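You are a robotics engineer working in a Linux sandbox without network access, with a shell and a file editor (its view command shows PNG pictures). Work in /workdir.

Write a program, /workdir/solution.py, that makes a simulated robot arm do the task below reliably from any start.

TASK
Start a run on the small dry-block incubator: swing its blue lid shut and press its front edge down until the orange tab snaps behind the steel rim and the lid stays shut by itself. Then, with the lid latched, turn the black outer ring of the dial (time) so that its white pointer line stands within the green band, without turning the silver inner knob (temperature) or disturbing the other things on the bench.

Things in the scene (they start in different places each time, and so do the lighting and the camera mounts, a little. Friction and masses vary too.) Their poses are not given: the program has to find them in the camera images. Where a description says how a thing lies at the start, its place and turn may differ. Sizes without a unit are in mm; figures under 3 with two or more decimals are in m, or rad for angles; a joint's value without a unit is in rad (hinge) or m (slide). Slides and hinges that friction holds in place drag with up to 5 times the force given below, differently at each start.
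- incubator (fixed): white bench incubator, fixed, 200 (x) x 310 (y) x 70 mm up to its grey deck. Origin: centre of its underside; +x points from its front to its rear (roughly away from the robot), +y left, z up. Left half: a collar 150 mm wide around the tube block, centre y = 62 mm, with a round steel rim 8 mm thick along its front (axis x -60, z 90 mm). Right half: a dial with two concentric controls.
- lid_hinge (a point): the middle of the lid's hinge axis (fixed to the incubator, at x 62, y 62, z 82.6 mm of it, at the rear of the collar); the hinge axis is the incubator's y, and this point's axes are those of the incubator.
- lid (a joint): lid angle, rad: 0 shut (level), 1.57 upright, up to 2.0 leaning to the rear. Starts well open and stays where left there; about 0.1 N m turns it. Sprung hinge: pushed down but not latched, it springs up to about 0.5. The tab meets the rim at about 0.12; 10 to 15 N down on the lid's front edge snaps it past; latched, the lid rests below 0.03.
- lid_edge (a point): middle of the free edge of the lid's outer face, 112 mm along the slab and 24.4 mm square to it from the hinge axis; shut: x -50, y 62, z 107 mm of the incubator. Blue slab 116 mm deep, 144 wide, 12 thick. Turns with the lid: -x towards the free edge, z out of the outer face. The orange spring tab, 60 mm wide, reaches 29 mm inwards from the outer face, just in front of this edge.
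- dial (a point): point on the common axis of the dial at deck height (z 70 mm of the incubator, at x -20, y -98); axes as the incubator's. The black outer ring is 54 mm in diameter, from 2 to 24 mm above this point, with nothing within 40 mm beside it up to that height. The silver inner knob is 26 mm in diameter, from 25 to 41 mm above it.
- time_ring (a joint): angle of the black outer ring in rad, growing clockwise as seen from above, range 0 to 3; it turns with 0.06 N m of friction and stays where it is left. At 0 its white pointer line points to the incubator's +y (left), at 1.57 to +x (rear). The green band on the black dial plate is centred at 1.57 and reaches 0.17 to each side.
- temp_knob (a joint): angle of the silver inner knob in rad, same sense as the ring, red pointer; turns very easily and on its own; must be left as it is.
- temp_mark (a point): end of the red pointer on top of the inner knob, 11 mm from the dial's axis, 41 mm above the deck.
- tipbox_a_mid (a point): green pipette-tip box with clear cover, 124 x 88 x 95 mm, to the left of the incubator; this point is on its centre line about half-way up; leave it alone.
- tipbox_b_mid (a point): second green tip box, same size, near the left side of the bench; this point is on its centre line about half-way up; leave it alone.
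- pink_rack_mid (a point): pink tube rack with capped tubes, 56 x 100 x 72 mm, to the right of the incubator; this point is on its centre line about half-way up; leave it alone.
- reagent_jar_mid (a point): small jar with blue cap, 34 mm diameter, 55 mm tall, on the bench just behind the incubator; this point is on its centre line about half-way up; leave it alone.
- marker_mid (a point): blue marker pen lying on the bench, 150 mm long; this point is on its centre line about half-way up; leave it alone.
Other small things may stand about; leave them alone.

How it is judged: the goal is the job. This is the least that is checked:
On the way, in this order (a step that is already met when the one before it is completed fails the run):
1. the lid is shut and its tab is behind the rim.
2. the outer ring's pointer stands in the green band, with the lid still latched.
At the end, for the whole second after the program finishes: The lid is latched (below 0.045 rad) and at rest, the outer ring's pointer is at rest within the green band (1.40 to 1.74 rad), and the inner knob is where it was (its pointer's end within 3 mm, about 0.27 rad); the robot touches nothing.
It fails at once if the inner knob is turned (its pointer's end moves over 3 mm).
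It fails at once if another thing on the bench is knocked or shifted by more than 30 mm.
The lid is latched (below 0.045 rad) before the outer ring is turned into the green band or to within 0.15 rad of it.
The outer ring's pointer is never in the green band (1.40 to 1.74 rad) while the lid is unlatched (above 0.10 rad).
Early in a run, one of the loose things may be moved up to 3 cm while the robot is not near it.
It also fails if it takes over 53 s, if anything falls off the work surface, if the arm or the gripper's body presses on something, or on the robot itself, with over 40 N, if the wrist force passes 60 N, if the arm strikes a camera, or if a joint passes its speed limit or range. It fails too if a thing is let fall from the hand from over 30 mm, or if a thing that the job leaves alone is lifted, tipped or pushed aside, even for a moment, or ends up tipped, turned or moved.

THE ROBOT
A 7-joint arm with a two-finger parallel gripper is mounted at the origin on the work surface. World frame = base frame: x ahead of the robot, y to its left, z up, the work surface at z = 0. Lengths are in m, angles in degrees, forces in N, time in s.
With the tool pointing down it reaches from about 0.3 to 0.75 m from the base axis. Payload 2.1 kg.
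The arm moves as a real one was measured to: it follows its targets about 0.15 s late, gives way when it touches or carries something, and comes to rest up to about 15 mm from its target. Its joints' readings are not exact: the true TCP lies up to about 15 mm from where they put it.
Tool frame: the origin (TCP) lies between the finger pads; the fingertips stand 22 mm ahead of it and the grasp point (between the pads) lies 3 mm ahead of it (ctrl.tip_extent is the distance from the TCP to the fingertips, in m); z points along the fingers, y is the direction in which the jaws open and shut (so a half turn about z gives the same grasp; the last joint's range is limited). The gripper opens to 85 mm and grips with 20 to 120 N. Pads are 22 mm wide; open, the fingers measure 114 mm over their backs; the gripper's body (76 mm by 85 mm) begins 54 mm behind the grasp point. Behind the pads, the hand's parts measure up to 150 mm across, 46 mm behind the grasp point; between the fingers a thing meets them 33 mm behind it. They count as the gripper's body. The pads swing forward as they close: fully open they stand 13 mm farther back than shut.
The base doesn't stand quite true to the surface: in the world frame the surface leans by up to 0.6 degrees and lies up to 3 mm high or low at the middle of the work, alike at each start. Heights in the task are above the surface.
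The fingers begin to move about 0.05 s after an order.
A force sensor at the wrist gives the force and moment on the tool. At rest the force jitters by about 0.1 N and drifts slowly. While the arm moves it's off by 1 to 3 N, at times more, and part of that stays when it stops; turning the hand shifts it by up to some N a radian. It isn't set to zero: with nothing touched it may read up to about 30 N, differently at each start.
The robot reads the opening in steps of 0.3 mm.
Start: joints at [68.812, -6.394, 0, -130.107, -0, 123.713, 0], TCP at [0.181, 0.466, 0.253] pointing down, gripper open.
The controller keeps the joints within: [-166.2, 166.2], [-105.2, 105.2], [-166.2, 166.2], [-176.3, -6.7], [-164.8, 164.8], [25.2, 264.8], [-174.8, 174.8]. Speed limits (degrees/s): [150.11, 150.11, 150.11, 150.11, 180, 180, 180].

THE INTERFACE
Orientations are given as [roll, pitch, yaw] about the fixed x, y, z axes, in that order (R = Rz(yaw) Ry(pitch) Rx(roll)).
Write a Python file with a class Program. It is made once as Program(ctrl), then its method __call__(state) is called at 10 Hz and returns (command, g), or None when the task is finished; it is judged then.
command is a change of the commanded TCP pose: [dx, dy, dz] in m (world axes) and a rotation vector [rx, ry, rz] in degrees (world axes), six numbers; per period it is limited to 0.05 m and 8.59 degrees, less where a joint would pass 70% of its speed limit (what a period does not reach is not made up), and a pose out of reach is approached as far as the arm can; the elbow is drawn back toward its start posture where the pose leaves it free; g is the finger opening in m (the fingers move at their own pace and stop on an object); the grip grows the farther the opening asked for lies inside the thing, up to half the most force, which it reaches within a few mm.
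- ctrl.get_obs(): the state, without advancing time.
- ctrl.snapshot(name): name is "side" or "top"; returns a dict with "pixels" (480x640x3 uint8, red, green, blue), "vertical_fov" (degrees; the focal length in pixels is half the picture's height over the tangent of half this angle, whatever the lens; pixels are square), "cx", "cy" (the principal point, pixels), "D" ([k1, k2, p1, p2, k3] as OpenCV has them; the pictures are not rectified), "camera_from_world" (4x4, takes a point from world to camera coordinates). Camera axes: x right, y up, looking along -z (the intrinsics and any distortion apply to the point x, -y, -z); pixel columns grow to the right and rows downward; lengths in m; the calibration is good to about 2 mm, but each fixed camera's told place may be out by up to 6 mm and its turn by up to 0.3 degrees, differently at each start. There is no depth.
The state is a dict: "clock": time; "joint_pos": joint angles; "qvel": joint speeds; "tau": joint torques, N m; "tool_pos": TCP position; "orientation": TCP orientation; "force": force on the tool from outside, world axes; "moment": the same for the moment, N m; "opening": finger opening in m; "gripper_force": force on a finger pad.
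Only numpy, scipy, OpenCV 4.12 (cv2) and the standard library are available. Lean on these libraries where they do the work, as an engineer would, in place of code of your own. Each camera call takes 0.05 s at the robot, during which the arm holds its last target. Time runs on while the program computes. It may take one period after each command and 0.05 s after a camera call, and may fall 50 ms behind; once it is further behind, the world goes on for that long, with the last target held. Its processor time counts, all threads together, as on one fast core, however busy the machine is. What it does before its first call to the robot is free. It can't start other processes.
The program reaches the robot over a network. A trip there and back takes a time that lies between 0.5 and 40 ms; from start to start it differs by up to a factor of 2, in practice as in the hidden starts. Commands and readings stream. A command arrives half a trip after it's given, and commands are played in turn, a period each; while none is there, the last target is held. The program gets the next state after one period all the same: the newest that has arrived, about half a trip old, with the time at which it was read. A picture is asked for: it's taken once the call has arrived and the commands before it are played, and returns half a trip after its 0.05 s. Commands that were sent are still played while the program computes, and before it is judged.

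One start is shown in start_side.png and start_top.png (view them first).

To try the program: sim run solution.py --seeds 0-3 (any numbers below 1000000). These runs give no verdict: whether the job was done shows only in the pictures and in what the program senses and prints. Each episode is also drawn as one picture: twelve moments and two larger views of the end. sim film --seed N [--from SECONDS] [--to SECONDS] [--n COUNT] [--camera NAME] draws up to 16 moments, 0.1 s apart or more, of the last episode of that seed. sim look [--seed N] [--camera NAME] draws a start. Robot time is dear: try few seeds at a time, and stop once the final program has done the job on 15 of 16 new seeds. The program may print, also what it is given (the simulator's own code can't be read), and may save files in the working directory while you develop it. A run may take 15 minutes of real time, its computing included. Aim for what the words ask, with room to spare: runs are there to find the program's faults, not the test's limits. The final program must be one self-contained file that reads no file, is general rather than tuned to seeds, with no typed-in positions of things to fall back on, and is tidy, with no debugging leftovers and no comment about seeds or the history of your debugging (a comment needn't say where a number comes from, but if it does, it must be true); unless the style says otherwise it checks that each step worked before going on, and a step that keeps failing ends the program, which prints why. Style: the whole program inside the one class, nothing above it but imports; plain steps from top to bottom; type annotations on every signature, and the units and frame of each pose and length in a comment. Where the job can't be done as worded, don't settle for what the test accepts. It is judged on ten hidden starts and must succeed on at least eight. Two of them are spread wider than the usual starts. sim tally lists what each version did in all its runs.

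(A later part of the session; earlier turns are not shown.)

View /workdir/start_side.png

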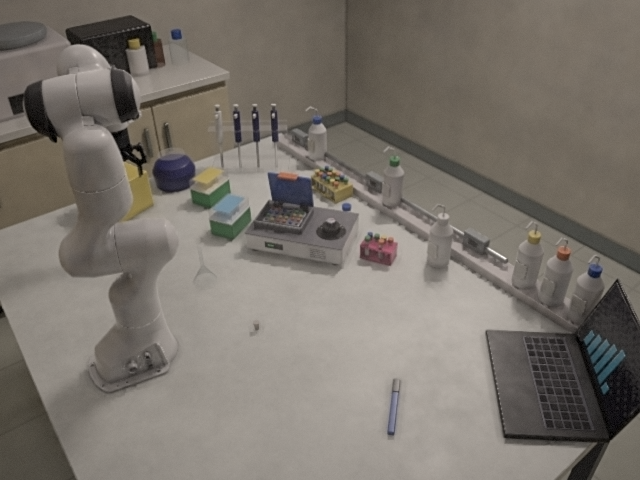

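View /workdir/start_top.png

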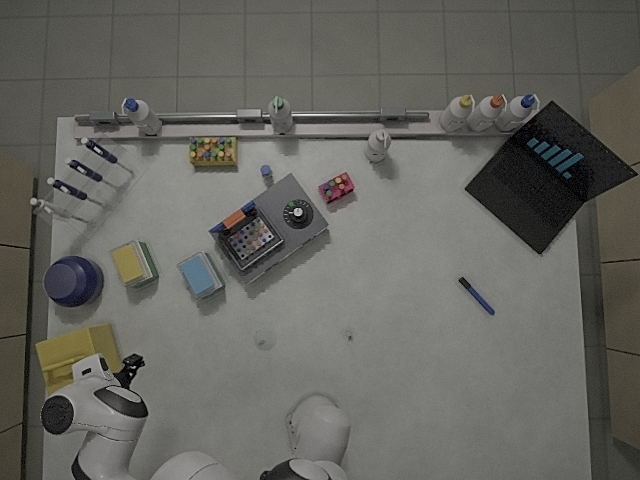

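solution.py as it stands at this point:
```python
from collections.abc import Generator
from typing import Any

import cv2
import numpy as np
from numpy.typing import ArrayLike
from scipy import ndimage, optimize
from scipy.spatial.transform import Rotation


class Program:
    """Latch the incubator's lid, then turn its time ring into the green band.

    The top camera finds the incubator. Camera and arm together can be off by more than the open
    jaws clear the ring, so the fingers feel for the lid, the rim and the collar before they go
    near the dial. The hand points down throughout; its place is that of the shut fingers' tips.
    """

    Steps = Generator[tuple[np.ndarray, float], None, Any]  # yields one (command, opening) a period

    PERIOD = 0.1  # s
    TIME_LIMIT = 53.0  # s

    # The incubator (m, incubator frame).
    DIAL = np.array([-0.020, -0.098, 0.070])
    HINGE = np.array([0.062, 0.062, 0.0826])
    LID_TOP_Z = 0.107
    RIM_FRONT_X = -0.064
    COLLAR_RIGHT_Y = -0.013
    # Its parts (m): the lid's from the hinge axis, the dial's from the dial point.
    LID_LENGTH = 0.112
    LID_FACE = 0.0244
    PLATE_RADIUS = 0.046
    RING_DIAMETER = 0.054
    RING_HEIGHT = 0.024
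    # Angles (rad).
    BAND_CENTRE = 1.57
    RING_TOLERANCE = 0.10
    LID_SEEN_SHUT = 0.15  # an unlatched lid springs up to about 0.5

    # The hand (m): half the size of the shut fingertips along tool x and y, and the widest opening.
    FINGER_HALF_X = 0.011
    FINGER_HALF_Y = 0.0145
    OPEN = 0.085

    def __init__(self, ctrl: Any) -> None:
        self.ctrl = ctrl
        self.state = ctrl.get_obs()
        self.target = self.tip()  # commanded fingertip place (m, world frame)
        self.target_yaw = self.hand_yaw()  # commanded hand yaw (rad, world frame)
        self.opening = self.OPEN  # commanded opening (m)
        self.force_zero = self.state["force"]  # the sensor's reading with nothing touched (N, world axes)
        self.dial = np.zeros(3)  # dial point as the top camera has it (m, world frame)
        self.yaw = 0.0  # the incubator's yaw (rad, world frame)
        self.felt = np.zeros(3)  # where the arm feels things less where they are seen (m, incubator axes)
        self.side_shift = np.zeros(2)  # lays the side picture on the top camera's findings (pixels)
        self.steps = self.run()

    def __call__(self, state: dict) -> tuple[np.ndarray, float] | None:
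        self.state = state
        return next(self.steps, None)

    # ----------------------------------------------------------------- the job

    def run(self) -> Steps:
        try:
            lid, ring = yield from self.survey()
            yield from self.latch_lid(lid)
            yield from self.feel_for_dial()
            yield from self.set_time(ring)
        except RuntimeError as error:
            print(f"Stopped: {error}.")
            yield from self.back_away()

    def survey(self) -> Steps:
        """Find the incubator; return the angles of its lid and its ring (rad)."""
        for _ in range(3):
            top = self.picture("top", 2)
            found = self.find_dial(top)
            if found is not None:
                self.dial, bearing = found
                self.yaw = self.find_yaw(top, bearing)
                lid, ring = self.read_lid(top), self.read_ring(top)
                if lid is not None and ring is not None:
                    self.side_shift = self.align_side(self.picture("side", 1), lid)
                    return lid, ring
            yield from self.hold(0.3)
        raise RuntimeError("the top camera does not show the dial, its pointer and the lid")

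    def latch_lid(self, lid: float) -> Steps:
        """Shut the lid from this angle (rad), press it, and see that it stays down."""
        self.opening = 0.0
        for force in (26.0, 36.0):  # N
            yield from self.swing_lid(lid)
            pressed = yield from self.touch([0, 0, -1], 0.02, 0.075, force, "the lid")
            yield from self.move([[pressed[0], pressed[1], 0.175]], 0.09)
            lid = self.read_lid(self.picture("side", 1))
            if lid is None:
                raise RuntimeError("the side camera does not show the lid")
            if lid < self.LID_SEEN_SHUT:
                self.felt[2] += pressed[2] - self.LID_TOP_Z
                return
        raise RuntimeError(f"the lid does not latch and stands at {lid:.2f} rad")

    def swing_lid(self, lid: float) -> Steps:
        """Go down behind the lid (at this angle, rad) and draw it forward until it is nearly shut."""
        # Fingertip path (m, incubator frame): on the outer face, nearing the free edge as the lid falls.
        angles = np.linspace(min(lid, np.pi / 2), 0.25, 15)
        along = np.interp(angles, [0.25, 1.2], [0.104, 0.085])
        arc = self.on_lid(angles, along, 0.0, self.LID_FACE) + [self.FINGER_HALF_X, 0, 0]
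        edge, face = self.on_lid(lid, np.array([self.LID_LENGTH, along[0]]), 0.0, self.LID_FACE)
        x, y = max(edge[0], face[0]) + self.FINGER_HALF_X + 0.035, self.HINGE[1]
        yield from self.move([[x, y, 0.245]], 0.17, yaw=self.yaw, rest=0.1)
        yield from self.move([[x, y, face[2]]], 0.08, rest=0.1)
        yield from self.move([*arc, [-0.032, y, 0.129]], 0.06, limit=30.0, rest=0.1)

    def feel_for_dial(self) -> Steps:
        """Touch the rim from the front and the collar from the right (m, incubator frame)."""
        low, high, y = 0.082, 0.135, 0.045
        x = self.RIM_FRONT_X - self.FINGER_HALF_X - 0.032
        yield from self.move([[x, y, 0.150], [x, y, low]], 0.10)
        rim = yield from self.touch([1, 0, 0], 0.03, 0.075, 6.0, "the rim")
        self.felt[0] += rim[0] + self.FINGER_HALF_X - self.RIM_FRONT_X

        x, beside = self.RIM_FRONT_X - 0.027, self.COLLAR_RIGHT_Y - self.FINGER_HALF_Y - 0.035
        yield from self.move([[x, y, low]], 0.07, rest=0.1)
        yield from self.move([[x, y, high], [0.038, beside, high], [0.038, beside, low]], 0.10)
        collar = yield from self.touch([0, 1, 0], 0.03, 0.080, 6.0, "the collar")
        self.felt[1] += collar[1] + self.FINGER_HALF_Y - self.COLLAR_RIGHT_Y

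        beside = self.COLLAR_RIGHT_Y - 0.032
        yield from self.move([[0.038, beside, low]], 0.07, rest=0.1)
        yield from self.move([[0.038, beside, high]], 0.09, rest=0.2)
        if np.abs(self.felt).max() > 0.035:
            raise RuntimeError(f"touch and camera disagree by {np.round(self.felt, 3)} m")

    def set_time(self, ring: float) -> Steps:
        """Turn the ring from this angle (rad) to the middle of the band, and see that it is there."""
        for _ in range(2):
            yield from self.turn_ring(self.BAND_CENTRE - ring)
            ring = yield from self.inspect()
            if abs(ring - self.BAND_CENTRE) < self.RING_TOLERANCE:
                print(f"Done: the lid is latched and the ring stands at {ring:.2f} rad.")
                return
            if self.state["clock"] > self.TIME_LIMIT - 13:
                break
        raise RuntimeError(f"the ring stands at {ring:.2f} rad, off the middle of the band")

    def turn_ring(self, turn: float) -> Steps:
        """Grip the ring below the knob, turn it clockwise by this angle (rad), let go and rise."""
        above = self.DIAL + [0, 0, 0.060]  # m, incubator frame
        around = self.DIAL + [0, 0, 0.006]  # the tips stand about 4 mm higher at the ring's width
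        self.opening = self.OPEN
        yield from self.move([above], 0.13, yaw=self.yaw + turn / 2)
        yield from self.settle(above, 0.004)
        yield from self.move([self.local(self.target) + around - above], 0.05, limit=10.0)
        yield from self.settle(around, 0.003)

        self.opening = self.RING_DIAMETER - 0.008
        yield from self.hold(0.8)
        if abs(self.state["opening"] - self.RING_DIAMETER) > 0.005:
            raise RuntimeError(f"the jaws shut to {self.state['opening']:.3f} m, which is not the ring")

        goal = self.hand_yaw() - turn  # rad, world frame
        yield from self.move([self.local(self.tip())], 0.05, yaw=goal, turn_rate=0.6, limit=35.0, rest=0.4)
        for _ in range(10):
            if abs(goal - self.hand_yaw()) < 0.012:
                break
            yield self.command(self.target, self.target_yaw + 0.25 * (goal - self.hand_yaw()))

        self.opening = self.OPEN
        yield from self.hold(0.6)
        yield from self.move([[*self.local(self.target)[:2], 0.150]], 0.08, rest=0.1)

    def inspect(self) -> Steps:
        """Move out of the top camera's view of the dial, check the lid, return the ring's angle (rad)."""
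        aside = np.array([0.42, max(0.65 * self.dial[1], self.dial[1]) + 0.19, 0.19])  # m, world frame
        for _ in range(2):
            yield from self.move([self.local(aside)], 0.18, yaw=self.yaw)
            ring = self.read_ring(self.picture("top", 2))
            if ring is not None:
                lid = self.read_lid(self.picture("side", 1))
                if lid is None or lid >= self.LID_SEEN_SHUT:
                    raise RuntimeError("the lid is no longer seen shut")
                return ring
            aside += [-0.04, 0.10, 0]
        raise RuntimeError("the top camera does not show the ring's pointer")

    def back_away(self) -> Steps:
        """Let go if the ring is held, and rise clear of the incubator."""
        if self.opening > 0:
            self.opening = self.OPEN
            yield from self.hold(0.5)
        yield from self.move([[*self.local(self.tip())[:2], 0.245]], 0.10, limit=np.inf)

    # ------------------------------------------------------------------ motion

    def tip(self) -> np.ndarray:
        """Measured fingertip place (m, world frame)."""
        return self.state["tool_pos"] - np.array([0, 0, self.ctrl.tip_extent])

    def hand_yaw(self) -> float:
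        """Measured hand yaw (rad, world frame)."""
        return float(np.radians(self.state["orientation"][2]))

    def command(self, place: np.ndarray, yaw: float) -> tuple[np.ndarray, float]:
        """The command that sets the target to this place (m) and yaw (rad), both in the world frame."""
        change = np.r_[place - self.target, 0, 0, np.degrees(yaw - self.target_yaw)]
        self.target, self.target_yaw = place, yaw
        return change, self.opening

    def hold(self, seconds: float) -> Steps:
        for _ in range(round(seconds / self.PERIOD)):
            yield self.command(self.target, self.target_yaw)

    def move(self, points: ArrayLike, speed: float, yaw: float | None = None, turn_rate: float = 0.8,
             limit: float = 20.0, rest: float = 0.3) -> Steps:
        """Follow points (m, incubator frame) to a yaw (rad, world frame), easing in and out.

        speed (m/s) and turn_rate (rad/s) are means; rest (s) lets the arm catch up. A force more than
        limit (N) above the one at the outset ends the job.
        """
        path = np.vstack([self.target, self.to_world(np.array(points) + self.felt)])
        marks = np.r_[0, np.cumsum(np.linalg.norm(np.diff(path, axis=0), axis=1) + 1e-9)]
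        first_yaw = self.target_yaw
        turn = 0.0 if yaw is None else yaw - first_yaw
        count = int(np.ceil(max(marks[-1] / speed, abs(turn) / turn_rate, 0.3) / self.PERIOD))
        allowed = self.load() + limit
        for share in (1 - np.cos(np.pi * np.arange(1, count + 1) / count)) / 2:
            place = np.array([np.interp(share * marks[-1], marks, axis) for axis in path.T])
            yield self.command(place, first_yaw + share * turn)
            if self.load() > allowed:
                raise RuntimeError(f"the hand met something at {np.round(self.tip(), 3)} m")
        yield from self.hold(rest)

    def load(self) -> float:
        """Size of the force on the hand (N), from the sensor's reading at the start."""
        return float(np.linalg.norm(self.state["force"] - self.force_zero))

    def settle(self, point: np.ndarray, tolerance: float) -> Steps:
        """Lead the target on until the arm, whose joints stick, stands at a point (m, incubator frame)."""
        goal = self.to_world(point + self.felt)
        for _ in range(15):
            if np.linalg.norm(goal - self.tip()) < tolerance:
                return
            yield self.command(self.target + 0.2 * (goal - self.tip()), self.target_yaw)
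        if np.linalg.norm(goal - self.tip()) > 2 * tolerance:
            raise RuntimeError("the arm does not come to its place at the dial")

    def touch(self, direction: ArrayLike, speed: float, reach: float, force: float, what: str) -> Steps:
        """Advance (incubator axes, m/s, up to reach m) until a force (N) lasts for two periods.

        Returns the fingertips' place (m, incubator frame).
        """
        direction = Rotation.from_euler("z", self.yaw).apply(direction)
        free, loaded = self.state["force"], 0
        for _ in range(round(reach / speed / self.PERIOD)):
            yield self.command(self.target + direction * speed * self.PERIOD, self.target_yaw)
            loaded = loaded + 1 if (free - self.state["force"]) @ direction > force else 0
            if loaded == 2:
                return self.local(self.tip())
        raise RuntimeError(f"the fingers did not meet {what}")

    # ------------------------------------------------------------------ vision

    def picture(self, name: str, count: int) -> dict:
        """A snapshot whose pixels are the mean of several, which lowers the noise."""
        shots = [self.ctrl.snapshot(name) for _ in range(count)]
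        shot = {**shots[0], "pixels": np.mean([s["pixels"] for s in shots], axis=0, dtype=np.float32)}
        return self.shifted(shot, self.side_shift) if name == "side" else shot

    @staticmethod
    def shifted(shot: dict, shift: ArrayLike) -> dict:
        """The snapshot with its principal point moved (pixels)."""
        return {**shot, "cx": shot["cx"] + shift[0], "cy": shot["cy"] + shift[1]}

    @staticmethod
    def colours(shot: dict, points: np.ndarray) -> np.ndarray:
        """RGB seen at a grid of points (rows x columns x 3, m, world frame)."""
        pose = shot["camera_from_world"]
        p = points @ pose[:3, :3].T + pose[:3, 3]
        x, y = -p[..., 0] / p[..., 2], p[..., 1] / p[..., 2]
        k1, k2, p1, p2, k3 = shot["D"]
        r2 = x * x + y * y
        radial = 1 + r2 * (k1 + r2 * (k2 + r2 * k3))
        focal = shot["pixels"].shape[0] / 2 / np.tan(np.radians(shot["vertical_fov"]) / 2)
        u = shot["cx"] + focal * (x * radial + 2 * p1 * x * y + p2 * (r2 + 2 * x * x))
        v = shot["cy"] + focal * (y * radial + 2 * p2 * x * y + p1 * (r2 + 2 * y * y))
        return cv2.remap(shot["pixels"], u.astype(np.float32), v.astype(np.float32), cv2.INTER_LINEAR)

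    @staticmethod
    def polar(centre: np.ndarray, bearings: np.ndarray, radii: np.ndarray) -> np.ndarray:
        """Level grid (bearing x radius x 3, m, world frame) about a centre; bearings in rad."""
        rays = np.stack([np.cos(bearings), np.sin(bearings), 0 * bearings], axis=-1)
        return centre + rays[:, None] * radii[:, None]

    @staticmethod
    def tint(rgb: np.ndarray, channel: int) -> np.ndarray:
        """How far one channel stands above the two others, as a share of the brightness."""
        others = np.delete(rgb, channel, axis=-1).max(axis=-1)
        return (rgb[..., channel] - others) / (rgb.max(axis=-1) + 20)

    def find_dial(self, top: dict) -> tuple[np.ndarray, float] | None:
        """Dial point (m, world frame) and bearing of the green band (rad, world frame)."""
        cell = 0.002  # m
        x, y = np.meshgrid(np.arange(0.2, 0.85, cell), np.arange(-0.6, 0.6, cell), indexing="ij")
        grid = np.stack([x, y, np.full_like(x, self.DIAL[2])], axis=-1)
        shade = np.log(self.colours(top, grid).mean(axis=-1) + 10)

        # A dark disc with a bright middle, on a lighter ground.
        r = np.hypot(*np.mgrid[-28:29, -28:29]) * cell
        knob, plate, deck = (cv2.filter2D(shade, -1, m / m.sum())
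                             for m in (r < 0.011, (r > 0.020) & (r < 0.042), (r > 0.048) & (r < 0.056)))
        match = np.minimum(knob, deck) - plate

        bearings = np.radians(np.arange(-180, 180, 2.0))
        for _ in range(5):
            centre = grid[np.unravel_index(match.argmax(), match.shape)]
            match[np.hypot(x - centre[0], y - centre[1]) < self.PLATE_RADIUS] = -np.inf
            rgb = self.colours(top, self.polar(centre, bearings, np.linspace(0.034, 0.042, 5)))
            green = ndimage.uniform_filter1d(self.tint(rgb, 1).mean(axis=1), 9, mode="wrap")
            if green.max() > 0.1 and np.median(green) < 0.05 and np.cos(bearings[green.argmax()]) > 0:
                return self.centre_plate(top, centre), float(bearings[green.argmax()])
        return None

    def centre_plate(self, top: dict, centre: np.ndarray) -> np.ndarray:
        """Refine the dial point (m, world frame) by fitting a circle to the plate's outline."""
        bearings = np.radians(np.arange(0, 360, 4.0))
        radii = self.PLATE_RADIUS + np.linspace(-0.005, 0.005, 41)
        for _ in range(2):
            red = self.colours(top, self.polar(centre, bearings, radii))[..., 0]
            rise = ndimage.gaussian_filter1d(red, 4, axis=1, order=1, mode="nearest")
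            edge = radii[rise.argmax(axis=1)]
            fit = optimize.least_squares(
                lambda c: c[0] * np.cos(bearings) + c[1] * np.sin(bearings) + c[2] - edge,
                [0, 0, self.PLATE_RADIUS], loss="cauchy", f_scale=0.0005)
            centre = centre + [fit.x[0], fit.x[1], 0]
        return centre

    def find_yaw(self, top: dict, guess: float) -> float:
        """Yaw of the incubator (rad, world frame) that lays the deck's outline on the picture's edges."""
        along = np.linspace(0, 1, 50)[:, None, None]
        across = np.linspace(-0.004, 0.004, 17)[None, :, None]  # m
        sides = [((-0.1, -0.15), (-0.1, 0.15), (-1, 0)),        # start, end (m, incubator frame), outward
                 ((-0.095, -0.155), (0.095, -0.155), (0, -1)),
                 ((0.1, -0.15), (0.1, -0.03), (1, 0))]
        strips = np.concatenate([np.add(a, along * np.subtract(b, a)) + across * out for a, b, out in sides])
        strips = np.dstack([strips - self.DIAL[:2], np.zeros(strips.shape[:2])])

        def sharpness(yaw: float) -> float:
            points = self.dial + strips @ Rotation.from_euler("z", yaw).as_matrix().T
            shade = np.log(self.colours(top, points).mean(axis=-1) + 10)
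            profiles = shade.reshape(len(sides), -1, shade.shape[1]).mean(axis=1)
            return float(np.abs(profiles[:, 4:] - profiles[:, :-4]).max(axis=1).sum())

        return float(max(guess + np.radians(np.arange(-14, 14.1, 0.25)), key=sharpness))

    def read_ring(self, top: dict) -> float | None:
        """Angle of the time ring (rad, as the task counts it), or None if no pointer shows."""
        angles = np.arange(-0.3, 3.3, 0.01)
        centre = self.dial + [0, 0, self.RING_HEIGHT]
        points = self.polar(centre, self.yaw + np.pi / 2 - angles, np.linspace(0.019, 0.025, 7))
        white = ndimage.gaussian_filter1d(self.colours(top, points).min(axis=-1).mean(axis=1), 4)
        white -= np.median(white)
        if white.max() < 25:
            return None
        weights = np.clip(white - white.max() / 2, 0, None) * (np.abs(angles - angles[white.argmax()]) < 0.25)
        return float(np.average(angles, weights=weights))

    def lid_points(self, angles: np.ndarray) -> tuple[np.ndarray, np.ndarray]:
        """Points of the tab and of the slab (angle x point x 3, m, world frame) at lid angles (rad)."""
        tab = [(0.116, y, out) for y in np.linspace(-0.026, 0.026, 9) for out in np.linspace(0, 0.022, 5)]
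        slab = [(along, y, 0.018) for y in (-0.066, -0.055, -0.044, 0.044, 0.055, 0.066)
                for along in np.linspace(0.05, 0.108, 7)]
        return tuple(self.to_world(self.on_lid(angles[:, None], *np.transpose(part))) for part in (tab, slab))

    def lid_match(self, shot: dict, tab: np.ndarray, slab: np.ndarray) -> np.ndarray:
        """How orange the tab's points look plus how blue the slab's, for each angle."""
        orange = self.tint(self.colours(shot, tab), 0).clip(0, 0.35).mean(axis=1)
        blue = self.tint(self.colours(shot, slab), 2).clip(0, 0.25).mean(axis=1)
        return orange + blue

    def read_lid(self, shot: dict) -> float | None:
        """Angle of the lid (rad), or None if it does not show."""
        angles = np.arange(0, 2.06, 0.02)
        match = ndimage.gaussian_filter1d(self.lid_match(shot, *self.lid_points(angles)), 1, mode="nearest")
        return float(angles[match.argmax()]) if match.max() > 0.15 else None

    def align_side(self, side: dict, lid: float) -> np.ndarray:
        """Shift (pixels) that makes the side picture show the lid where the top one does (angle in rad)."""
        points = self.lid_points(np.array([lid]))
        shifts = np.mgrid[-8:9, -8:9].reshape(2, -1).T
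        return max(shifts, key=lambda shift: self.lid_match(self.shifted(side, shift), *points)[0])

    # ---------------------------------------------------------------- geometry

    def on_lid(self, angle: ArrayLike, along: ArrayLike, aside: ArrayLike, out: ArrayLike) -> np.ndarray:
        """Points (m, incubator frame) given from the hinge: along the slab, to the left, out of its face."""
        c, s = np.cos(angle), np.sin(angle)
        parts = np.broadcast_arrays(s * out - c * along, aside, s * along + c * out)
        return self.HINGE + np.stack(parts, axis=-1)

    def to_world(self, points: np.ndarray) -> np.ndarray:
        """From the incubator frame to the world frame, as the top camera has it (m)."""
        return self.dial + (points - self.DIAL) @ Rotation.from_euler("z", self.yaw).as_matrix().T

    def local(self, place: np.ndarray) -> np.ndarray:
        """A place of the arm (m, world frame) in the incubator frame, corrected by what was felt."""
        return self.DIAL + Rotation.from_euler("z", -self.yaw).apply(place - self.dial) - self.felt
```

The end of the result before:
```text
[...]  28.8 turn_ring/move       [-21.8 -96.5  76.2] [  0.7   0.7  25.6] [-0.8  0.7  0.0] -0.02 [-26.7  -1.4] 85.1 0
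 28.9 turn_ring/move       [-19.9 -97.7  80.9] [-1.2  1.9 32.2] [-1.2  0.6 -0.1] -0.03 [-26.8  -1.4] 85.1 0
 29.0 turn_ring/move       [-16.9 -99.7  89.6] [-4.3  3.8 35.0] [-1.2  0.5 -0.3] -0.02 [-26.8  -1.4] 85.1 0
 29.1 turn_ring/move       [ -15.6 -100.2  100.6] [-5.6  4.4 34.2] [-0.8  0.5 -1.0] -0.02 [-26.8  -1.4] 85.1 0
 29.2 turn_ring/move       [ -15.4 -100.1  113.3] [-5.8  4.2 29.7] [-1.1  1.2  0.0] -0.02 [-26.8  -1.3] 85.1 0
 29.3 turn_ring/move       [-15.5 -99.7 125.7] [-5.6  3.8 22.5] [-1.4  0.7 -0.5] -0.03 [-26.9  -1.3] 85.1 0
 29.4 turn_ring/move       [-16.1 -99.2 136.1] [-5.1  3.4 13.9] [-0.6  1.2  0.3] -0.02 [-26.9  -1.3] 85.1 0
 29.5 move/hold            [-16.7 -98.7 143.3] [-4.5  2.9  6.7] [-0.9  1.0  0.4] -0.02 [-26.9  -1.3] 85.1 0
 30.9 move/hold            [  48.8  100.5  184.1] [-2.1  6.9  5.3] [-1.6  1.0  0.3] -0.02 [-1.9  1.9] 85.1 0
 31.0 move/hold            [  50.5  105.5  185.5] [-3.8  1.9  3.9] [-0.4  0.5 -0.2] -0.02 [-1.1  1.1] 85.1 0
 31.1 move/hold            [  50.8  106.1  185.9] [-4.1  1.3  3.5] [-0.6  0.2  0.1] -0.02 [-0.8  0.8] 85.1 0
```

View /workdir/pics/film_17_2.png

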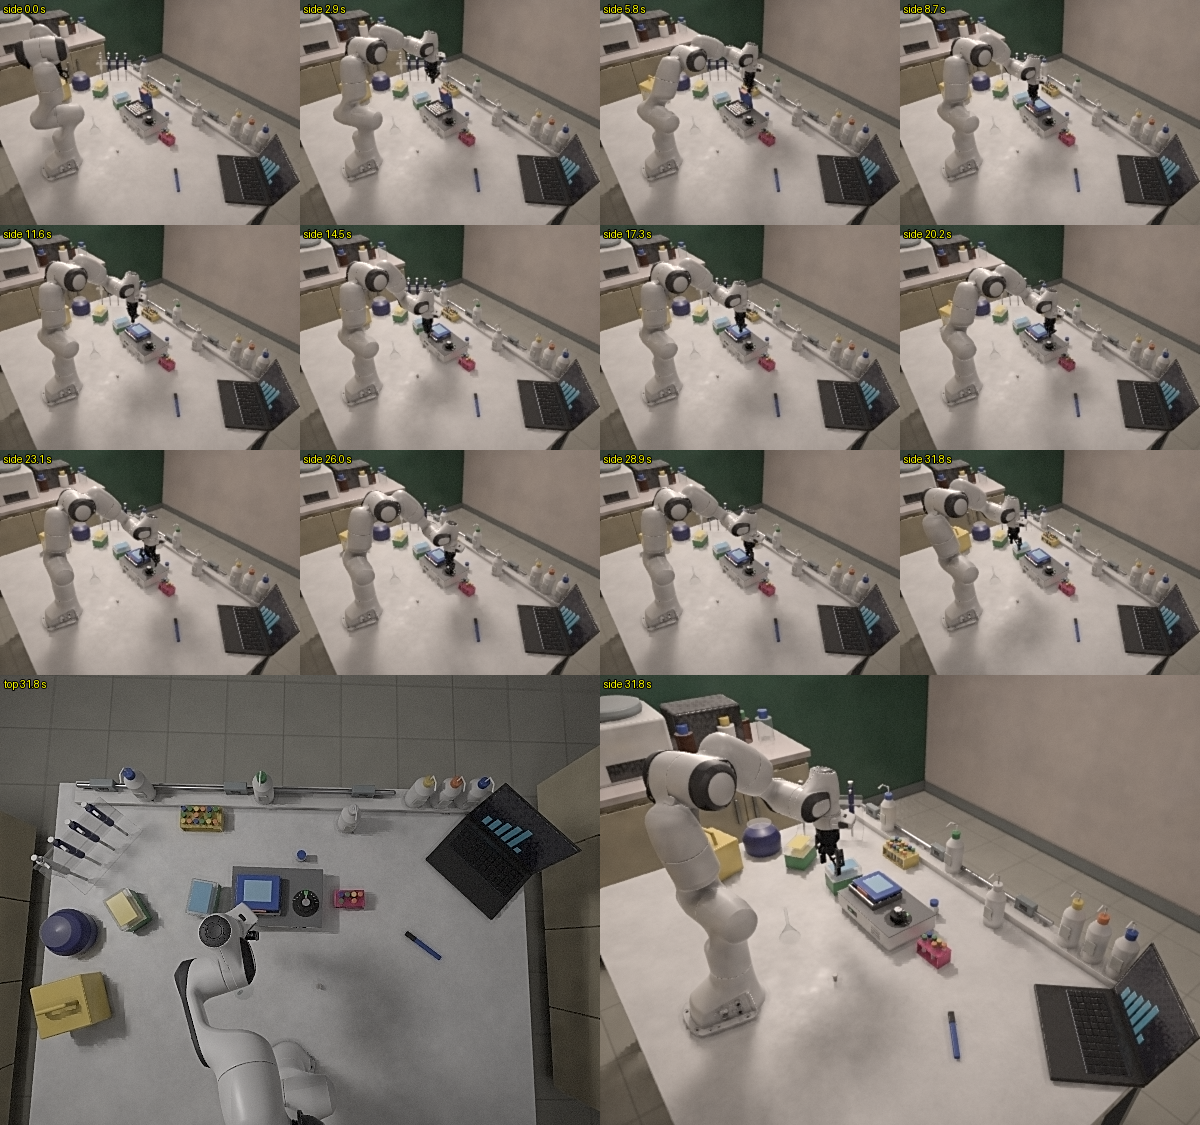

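```bash
cd /workdir; python3 - <<'E'
s=open('solution.py').read()
def rep(a,b):
    global s
    assert s.count(a)==1,a
    s=s.replace(a,b)
rep("near the dial. The hand points down throughout; its place is that of the shut fingers' tips.",
    "near the dial. The hand's place is that of the shut fingers' tips. It points down, with tool x at\n    its yaw; a tilt swings the tips out towards tool x.")
rep('''    OPEN = 0.085

''','''    OPEN = 0.085
    EASY_REACH = 0.70  # m from the base axis; farther out the hand tilts, so the arm need not stretch
    PRESS_FORCES = (22.0, 32.0)  # N on the lid, first and second try

''')
rep('''        self.target_yaw = self.hand_yaw()  # commanded hand yaw (rad, world frame)
''','''        self.target_yaw = self.hand_yaw()  # commanded hand yaw (rad, world frame)
        self.target_tilt = 0.0  # commanded hand tilt from the vertical (rad)
''')
rep("# where the arm feels things less where they are seen (m, incubator axes)","# felt place of the incubator minus its seen place (m, incubator axes)")
rep('''        for force in (26.0, 36.0):  # N
''','''        for force in self.PRESS_FORCES:
''')
rep('''            pressed = yield from self.touch([0, 0, -1], 0.02, 0.075, force, "the lid")
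            yield from self.move([[pressed[0], pressed[1], 0.175]], 0.09)
''','''            pressed = yield from self.touch([0, 0, -1], 0.02, 0.080, force, "the lid")
            above = [pressed[0], pressed[1], 0.175]  # m, incubator frame; room for the lid to spring up
            yield from self.move([above], 0.09)
''')
i=s.index("        # Fingertip path"); j=s.index("    def set_time")
s=s[:i]+'''        # All places in m, incubator frame. The arc lies on the outer face and nears the free edge.
        angles = np.linspace(min(lid, np.pi / 2), 0.25, 15)
        along = np.interp(angles, [0.25, 1.2], [0.104, 0.085])
        arc = self.on_lid(angles, along, 0.0, self.LID_FACE) + [self.FINGER_HALF_X, 0, 0]
        edge, face = self.on_lid(lid, np.array([self.LID_LENGTH, along[0]]), 0.0, self.LID_FACE)
        behind = np.array([max(edge[0], face[0]) + self.FINGER_HALF_X + 0.030, face[1], face[2]])
        tilt = np.clip(4.0 * (np.hypot(*self.to_world(behind)[:2]) - self.EASY_REACH), 0, 0.4)  # rad
        behind[0] += (edge[2] - face[2]) * np.tan(tilt)
        over_front_edge = [-0.032, face[1], 0.129]

        yield from self.move([[*behind[:2], self.CLEAR_Z]], 0.16, yaw=self.yaw, tilt=tilt, rest=0.2)
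        yield from self.move([behind], 0.08, tilt=tilt, rest=0.1)
        yield from self.move([*arc, over_front_edge], 0.06, limit=30.0, rest=0.1)

    def feel_for_dial(self) -> Steps:
        """Touch the rim from the front and the collar from the right, to learn where they truly are."""
        # All places and lengths in m, incubator frame.
        low, high = 0.082, 0.135  # beside the collar, and above the shut lid
        x, y = self.RIM_FRONT_X - self.FINGER_HALF_X - 0.032, 0.045
        yield from self.move([[x, y, 0.150], [x, y, low]], 0.10)
        rim = yield from self.touch([1, 0, 0], 0.03, 0.080, 6.0, "the rim")
        self.felt[0] += rim[0] + self.FINGER_HALF_X - self.RIM_FRONT_X
        before_rim = [self.RIM_FRONT_X - self.FINGER_HALF_X - 0.016, y]
        yield from self.move([[*before_rim, low]], 0.07, rest=0.1)

        x, y = 0.038, self.COLLAR_RIGHT_Y - self.FINGER_HALF_Y - 0.038  # well to the rear of the dial
        yield from self.move([[*before_rim, high], [x, y, high], [x, y, low]], 0.10)
        collar = yield from self.touch([0, 1, 0], 0.03, 0.085, 6.0, "the collar")
        self.felt[1] += collar[1] + self.FINGER_HALF_Y - self.COLLAR_RIGHT_Y
        beside_collar = [x, self.COLLAR_RIGHT_Y - self.FINGER_HALF_Y - 0.018]
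        yield from self.move([[*beside_collar, low]], 0.07, rest=0.1)
        yield from self.move([[*beside_collar, high]], 0.09, rest=0.2)

        if np.abs(self.felt).max() > 0.035:
            raise RuntimeError(f"touch and camera disagree by {np.round(self.felt, 3)} m")

'''+s[j:]
rep('''    COLLAR_RIGHT_Y = -0.013
''','''    COLLAR_RIGHT_Y = -0.013
    CLEAR_Z = 0.245  # above the open lid
''')
rep("self.TIME_LIMIT - 13:","self.TIME_LIMIT - 14:  # s; no time for another try")
rep('''        above = self.DIAL + [0, 0, 0.060]  # m, incubator frame
''','''        # All places and lengths in m, incubator frame.
        above = self.DIAL + [0, 0, 0.062]
''')
rep("self.RING_DIAMETER) > 0.005","self.RING_DIAMETER) > 0.006")
rep('''        for _ in range(10):
            if abs(goal - self.hand_yaw()) < 0.012:
                break
            yield self.command(self.target, self.target_yaw + 0.25 * (goal - self.hand_yaw()))
''','''        for _ in range(10):  # the wrist stops short against the ring's friction
            if abs(goal - self.hand_yaw()) < 0.012:
                break
            yield self.command(self.target, self.target_yaw + 0.25 * (goal - self.hand_yaw()))
''')
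rep('''        yield from self.move([[*self.local(self.tip())[:2], 0.245]], 0.10, limit=np.inf)
''','''        clear = np.r_[self.tip()[:2], self.CLEAR_Z]  # m, world frame
        yield from self.move([self.local(clear)], 0.10, tilt=self.target_tilt, limit=np.inf)
''')
rep('''        return self.state["tool_pos"] - np.array([0, 0, self.ctrl.tip_extent])
''','''        hand = Rotation.from_euler("xyz", self.state["orientation"], degrees=True)
        return self.state["tool_pos"] + hand.apply([0, 0, self.ctrl.tip_extent])
''')
i=s.index("    def command"); j=s.index("    def hold")
s=s[:i]+'''    def load(self) -> float:
        """Size of the force on the hand (N), counted from the sensor's reading at the start."""
        return float(np.linalg.norm(self.state["force"] - self.force_zero))

    def command(self, place: np.ndarray, yaw: float, tilt: float = 0.0) -> tuple[np.ndarray, float]:
        """The command that sets the target to this place (m), yaw and tilt (rad), in the world frame."""
        old = Rotation.from_euler("xyz", [np.pi, -self.target_tilt, self.target_yaw])
        new = Rotation.from_euler("xyz", [np.pi, -tilt, yaw])
        finger = [0, 0, self.ctrl.tip_extent]  # m, tool frame
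        shift = (place - new.apply(finger)) - (self.target - old.apply(finger))
        self.target, self.target_yaw, self.target_tilt = place, yaw, tilt
        return np.r_[shift, (new * old.inv()).as_rotvec(degrees=True)], self.opening

'''+s[j:]
rep('''    def load(self) -> float:
        """Size of the force on the hand (N), from the sensor's reading at the start."""
        return float(np.linalg.norm(self.state["force"] - self.force_zero))

''','')
rep('''        for _ in range(round(seconds / self.PERIOD)):
            yield self.command(self.target, self.target_yaw)
''','''        """Keep the target."""
        for _ in range(round(seconds / self.PERIOD)):
            yield np.zeros(6), self.opening
''')
rep('''yaw: float | None = None, turn_rate: float = 0.8,
             limit: float = 20.0, rest: float = 0.3) -> Steps:
        """Follow points (m, incubator frame) to a yaw (rad, world frame), easing in and out.''','''yaw: float | None = None, tilt: float = 0.0,
             turn_rate: float = 0.8, limit: float = 20.0, rest: float = 0.3) -> Steps:
        """Follow points (m, incubator frame) to a yaw and tilt (rad, world frame), easing in and out.''')
rep("        first_yaw = self.target_yaw\n","        first_yaw, first_tilt = self.target_yaw, self.target_tilt\n")
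rep("first_yaw + share * turn)","first_yaw + share * turn, first_tilt + share * (tilt - first_tilt))")
rep('''until the arm, whose joints stick, stands at a point (m, incubator frame)."""''','''until the sticking arm is within tolerance (m) of a point (m, incubator frame)."""''')
rep('''            if loaded == 2:
''','''            if loaded == 2:
                yield from self.hold(0.2)
''')
rep('''            fit = optimize.least_squares(
                lambda c: c[0] * np.cos(bearings) + c[1] * np.sin(bearings) + c[2] - edge,
                [0, 0, self.PLATE_RADIUS], loss="cauchy", f_scale=0.0005)
''','''            fit = optimize.least_squares(misfit, [0, 0, self.PLATE_RADIUS], args=(edge,),
                                         loss="cauchy", f_scale=0.0005)
''')
rep('''        radii = self.PLATE_RADIUS + np.linspace(-0.005, 0.005, 41)
''','''        radii = self.PLATE_RADIUS + np.linspace(-0.005, 0.005, 41)  # m

        def misfit(circle: np.ndarray, outline: np.ndarray) -> np.ndarray:
            """Radial gaps of the outline from a circle: x and y off the centre, radius (m, world axes)."""
            return circle[0] * np.cos(bearings) + circle[1] * np.sin(bearings) + circle[2] - outline

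''')
rep('''        return max(shifts, key=lambda shift: self.lid_match(self.shifted(side, shift), *points)[0])
''','''        return shifts[np.argmax([self.lid_match(self.shifted(side, shift), *points) for shift in shifts])]
''')
rep("        cell = 0.002  # m\n","        cell = 0.002  # m; the grid covers the arm's reach at deck height (world frame)\n")
rep("on a lighter ground.","on a lighter ground (radii in m).")
rep('''        bearings = np.radians(np.arange(-180''','''        # Of the best matches, the dial is the one with a green patch on the far side of its plate.
        bearings = np.radians(np.arange(-180''')
rep('''        centre = self.dial + [0, 0, self.RING_HEIGHT]
        points = self.polar(centre, self.yaw + np.pi / 2 - angles, np.linspace(0.019, 0.025, 7))
''','''        centre = self.dial + [0, 0, self.RING_HEIGHT]  # m, world frame
        radii = np.linspace(0.019, 0.025, 7)  # m; on the ring's top, clear of the knob
        points = self.polar(centre, self.yaw + np.pi / 2 - angles, radii)
''')
rep('''        tab = [(0.116''','''        # In m from the hinge's middle: along the slab, to the left, out of its face.
        tab = [(0.116''')
rep('''        def sharpness(yaw: float) -> float:
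''','''        def sharpness(yaw: float) -> float:
            """Summed step in brightness across the three sides at this yaw (rad, world frame)."""
''')
rep('''    def run(self) -> Steps:
''','''    def run(self) -> Steps:
        """The job from top to bottom; a step that fails says why and ends it."""
''')
open('solution.py','w').write(s)
E
cat solution.py wrap.py > dev.py
cat dev.py - > fault.py <<'E'
    EASY_REACH=0.55
    PRESS_FORCES=(3.0,22.0)
    def turn_ring(s,t):
        s.n=getattr(s,'n',0)+1
        yield from super().turn_ring(t-(.25 if s.n==1 else 0))
    TIME_LIMIT=60
E
sim run fault.py --seeds 7,9 || sim run fault.py --seeds 9
```

```text
seed 7: ran (49.17 s)
  peaks (forces smoothed over 0.04 s; joint_speed as a share of its limit): {'wrist_N': 27.09, 'joint_speed': 0.28}
  printed:
    lid 1.2 [0.52 0.01 0.07]; ring 0.579; lid 0.42 [0.36 0.09 0.31]; lid 0.0 [0.34 0.23 0.07]; ring 1.308; lid 0.0 [0.34 0.23 0.07]; ring 1.558; lid 0.0 [0.33 0.23 0.07]; Done: the lid is latched and the ring stands at 1.56 rad.
    data/r_52515.pkl dial [ 0.525 -0.08   0.07 ] yaw -23.8 felt [ 8.4 -6.8  2.7] shift [-1  0]
seed 9: ran (51.68 s)
  peaks (forces smoothed over 0.04 s; joint_speed as a share of its limit): {'wrist_N': 29.49, 'joint_speed': 0.26}
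  printed:
    lid 1.76 [0.54 0.02 0.09]; ring 0.813; lid 0.48 [0.42 0.11 0.42]; lid 0.04 [0.38 0.3  0.1 ]; ring 1.308; lid 0.04 [0.39 0.3  0.1 ]; ring 1.568; lid 0.04 [0.39 0.3  0.1 ]; Done: the lid is latched and the ring stands at 1.57 rad.
    data/r_60471.pkl dial [ 0.605 -0.145  0.07 ] yaw 24.5 felt [-7.  -9.6  2. ] shift [-5  2]
seed 7 drawn, picture: /workdir/pics/film_19_7.png
seed 9 drawn, picture: /workdir/pics/film_19_9.png
2 run
```

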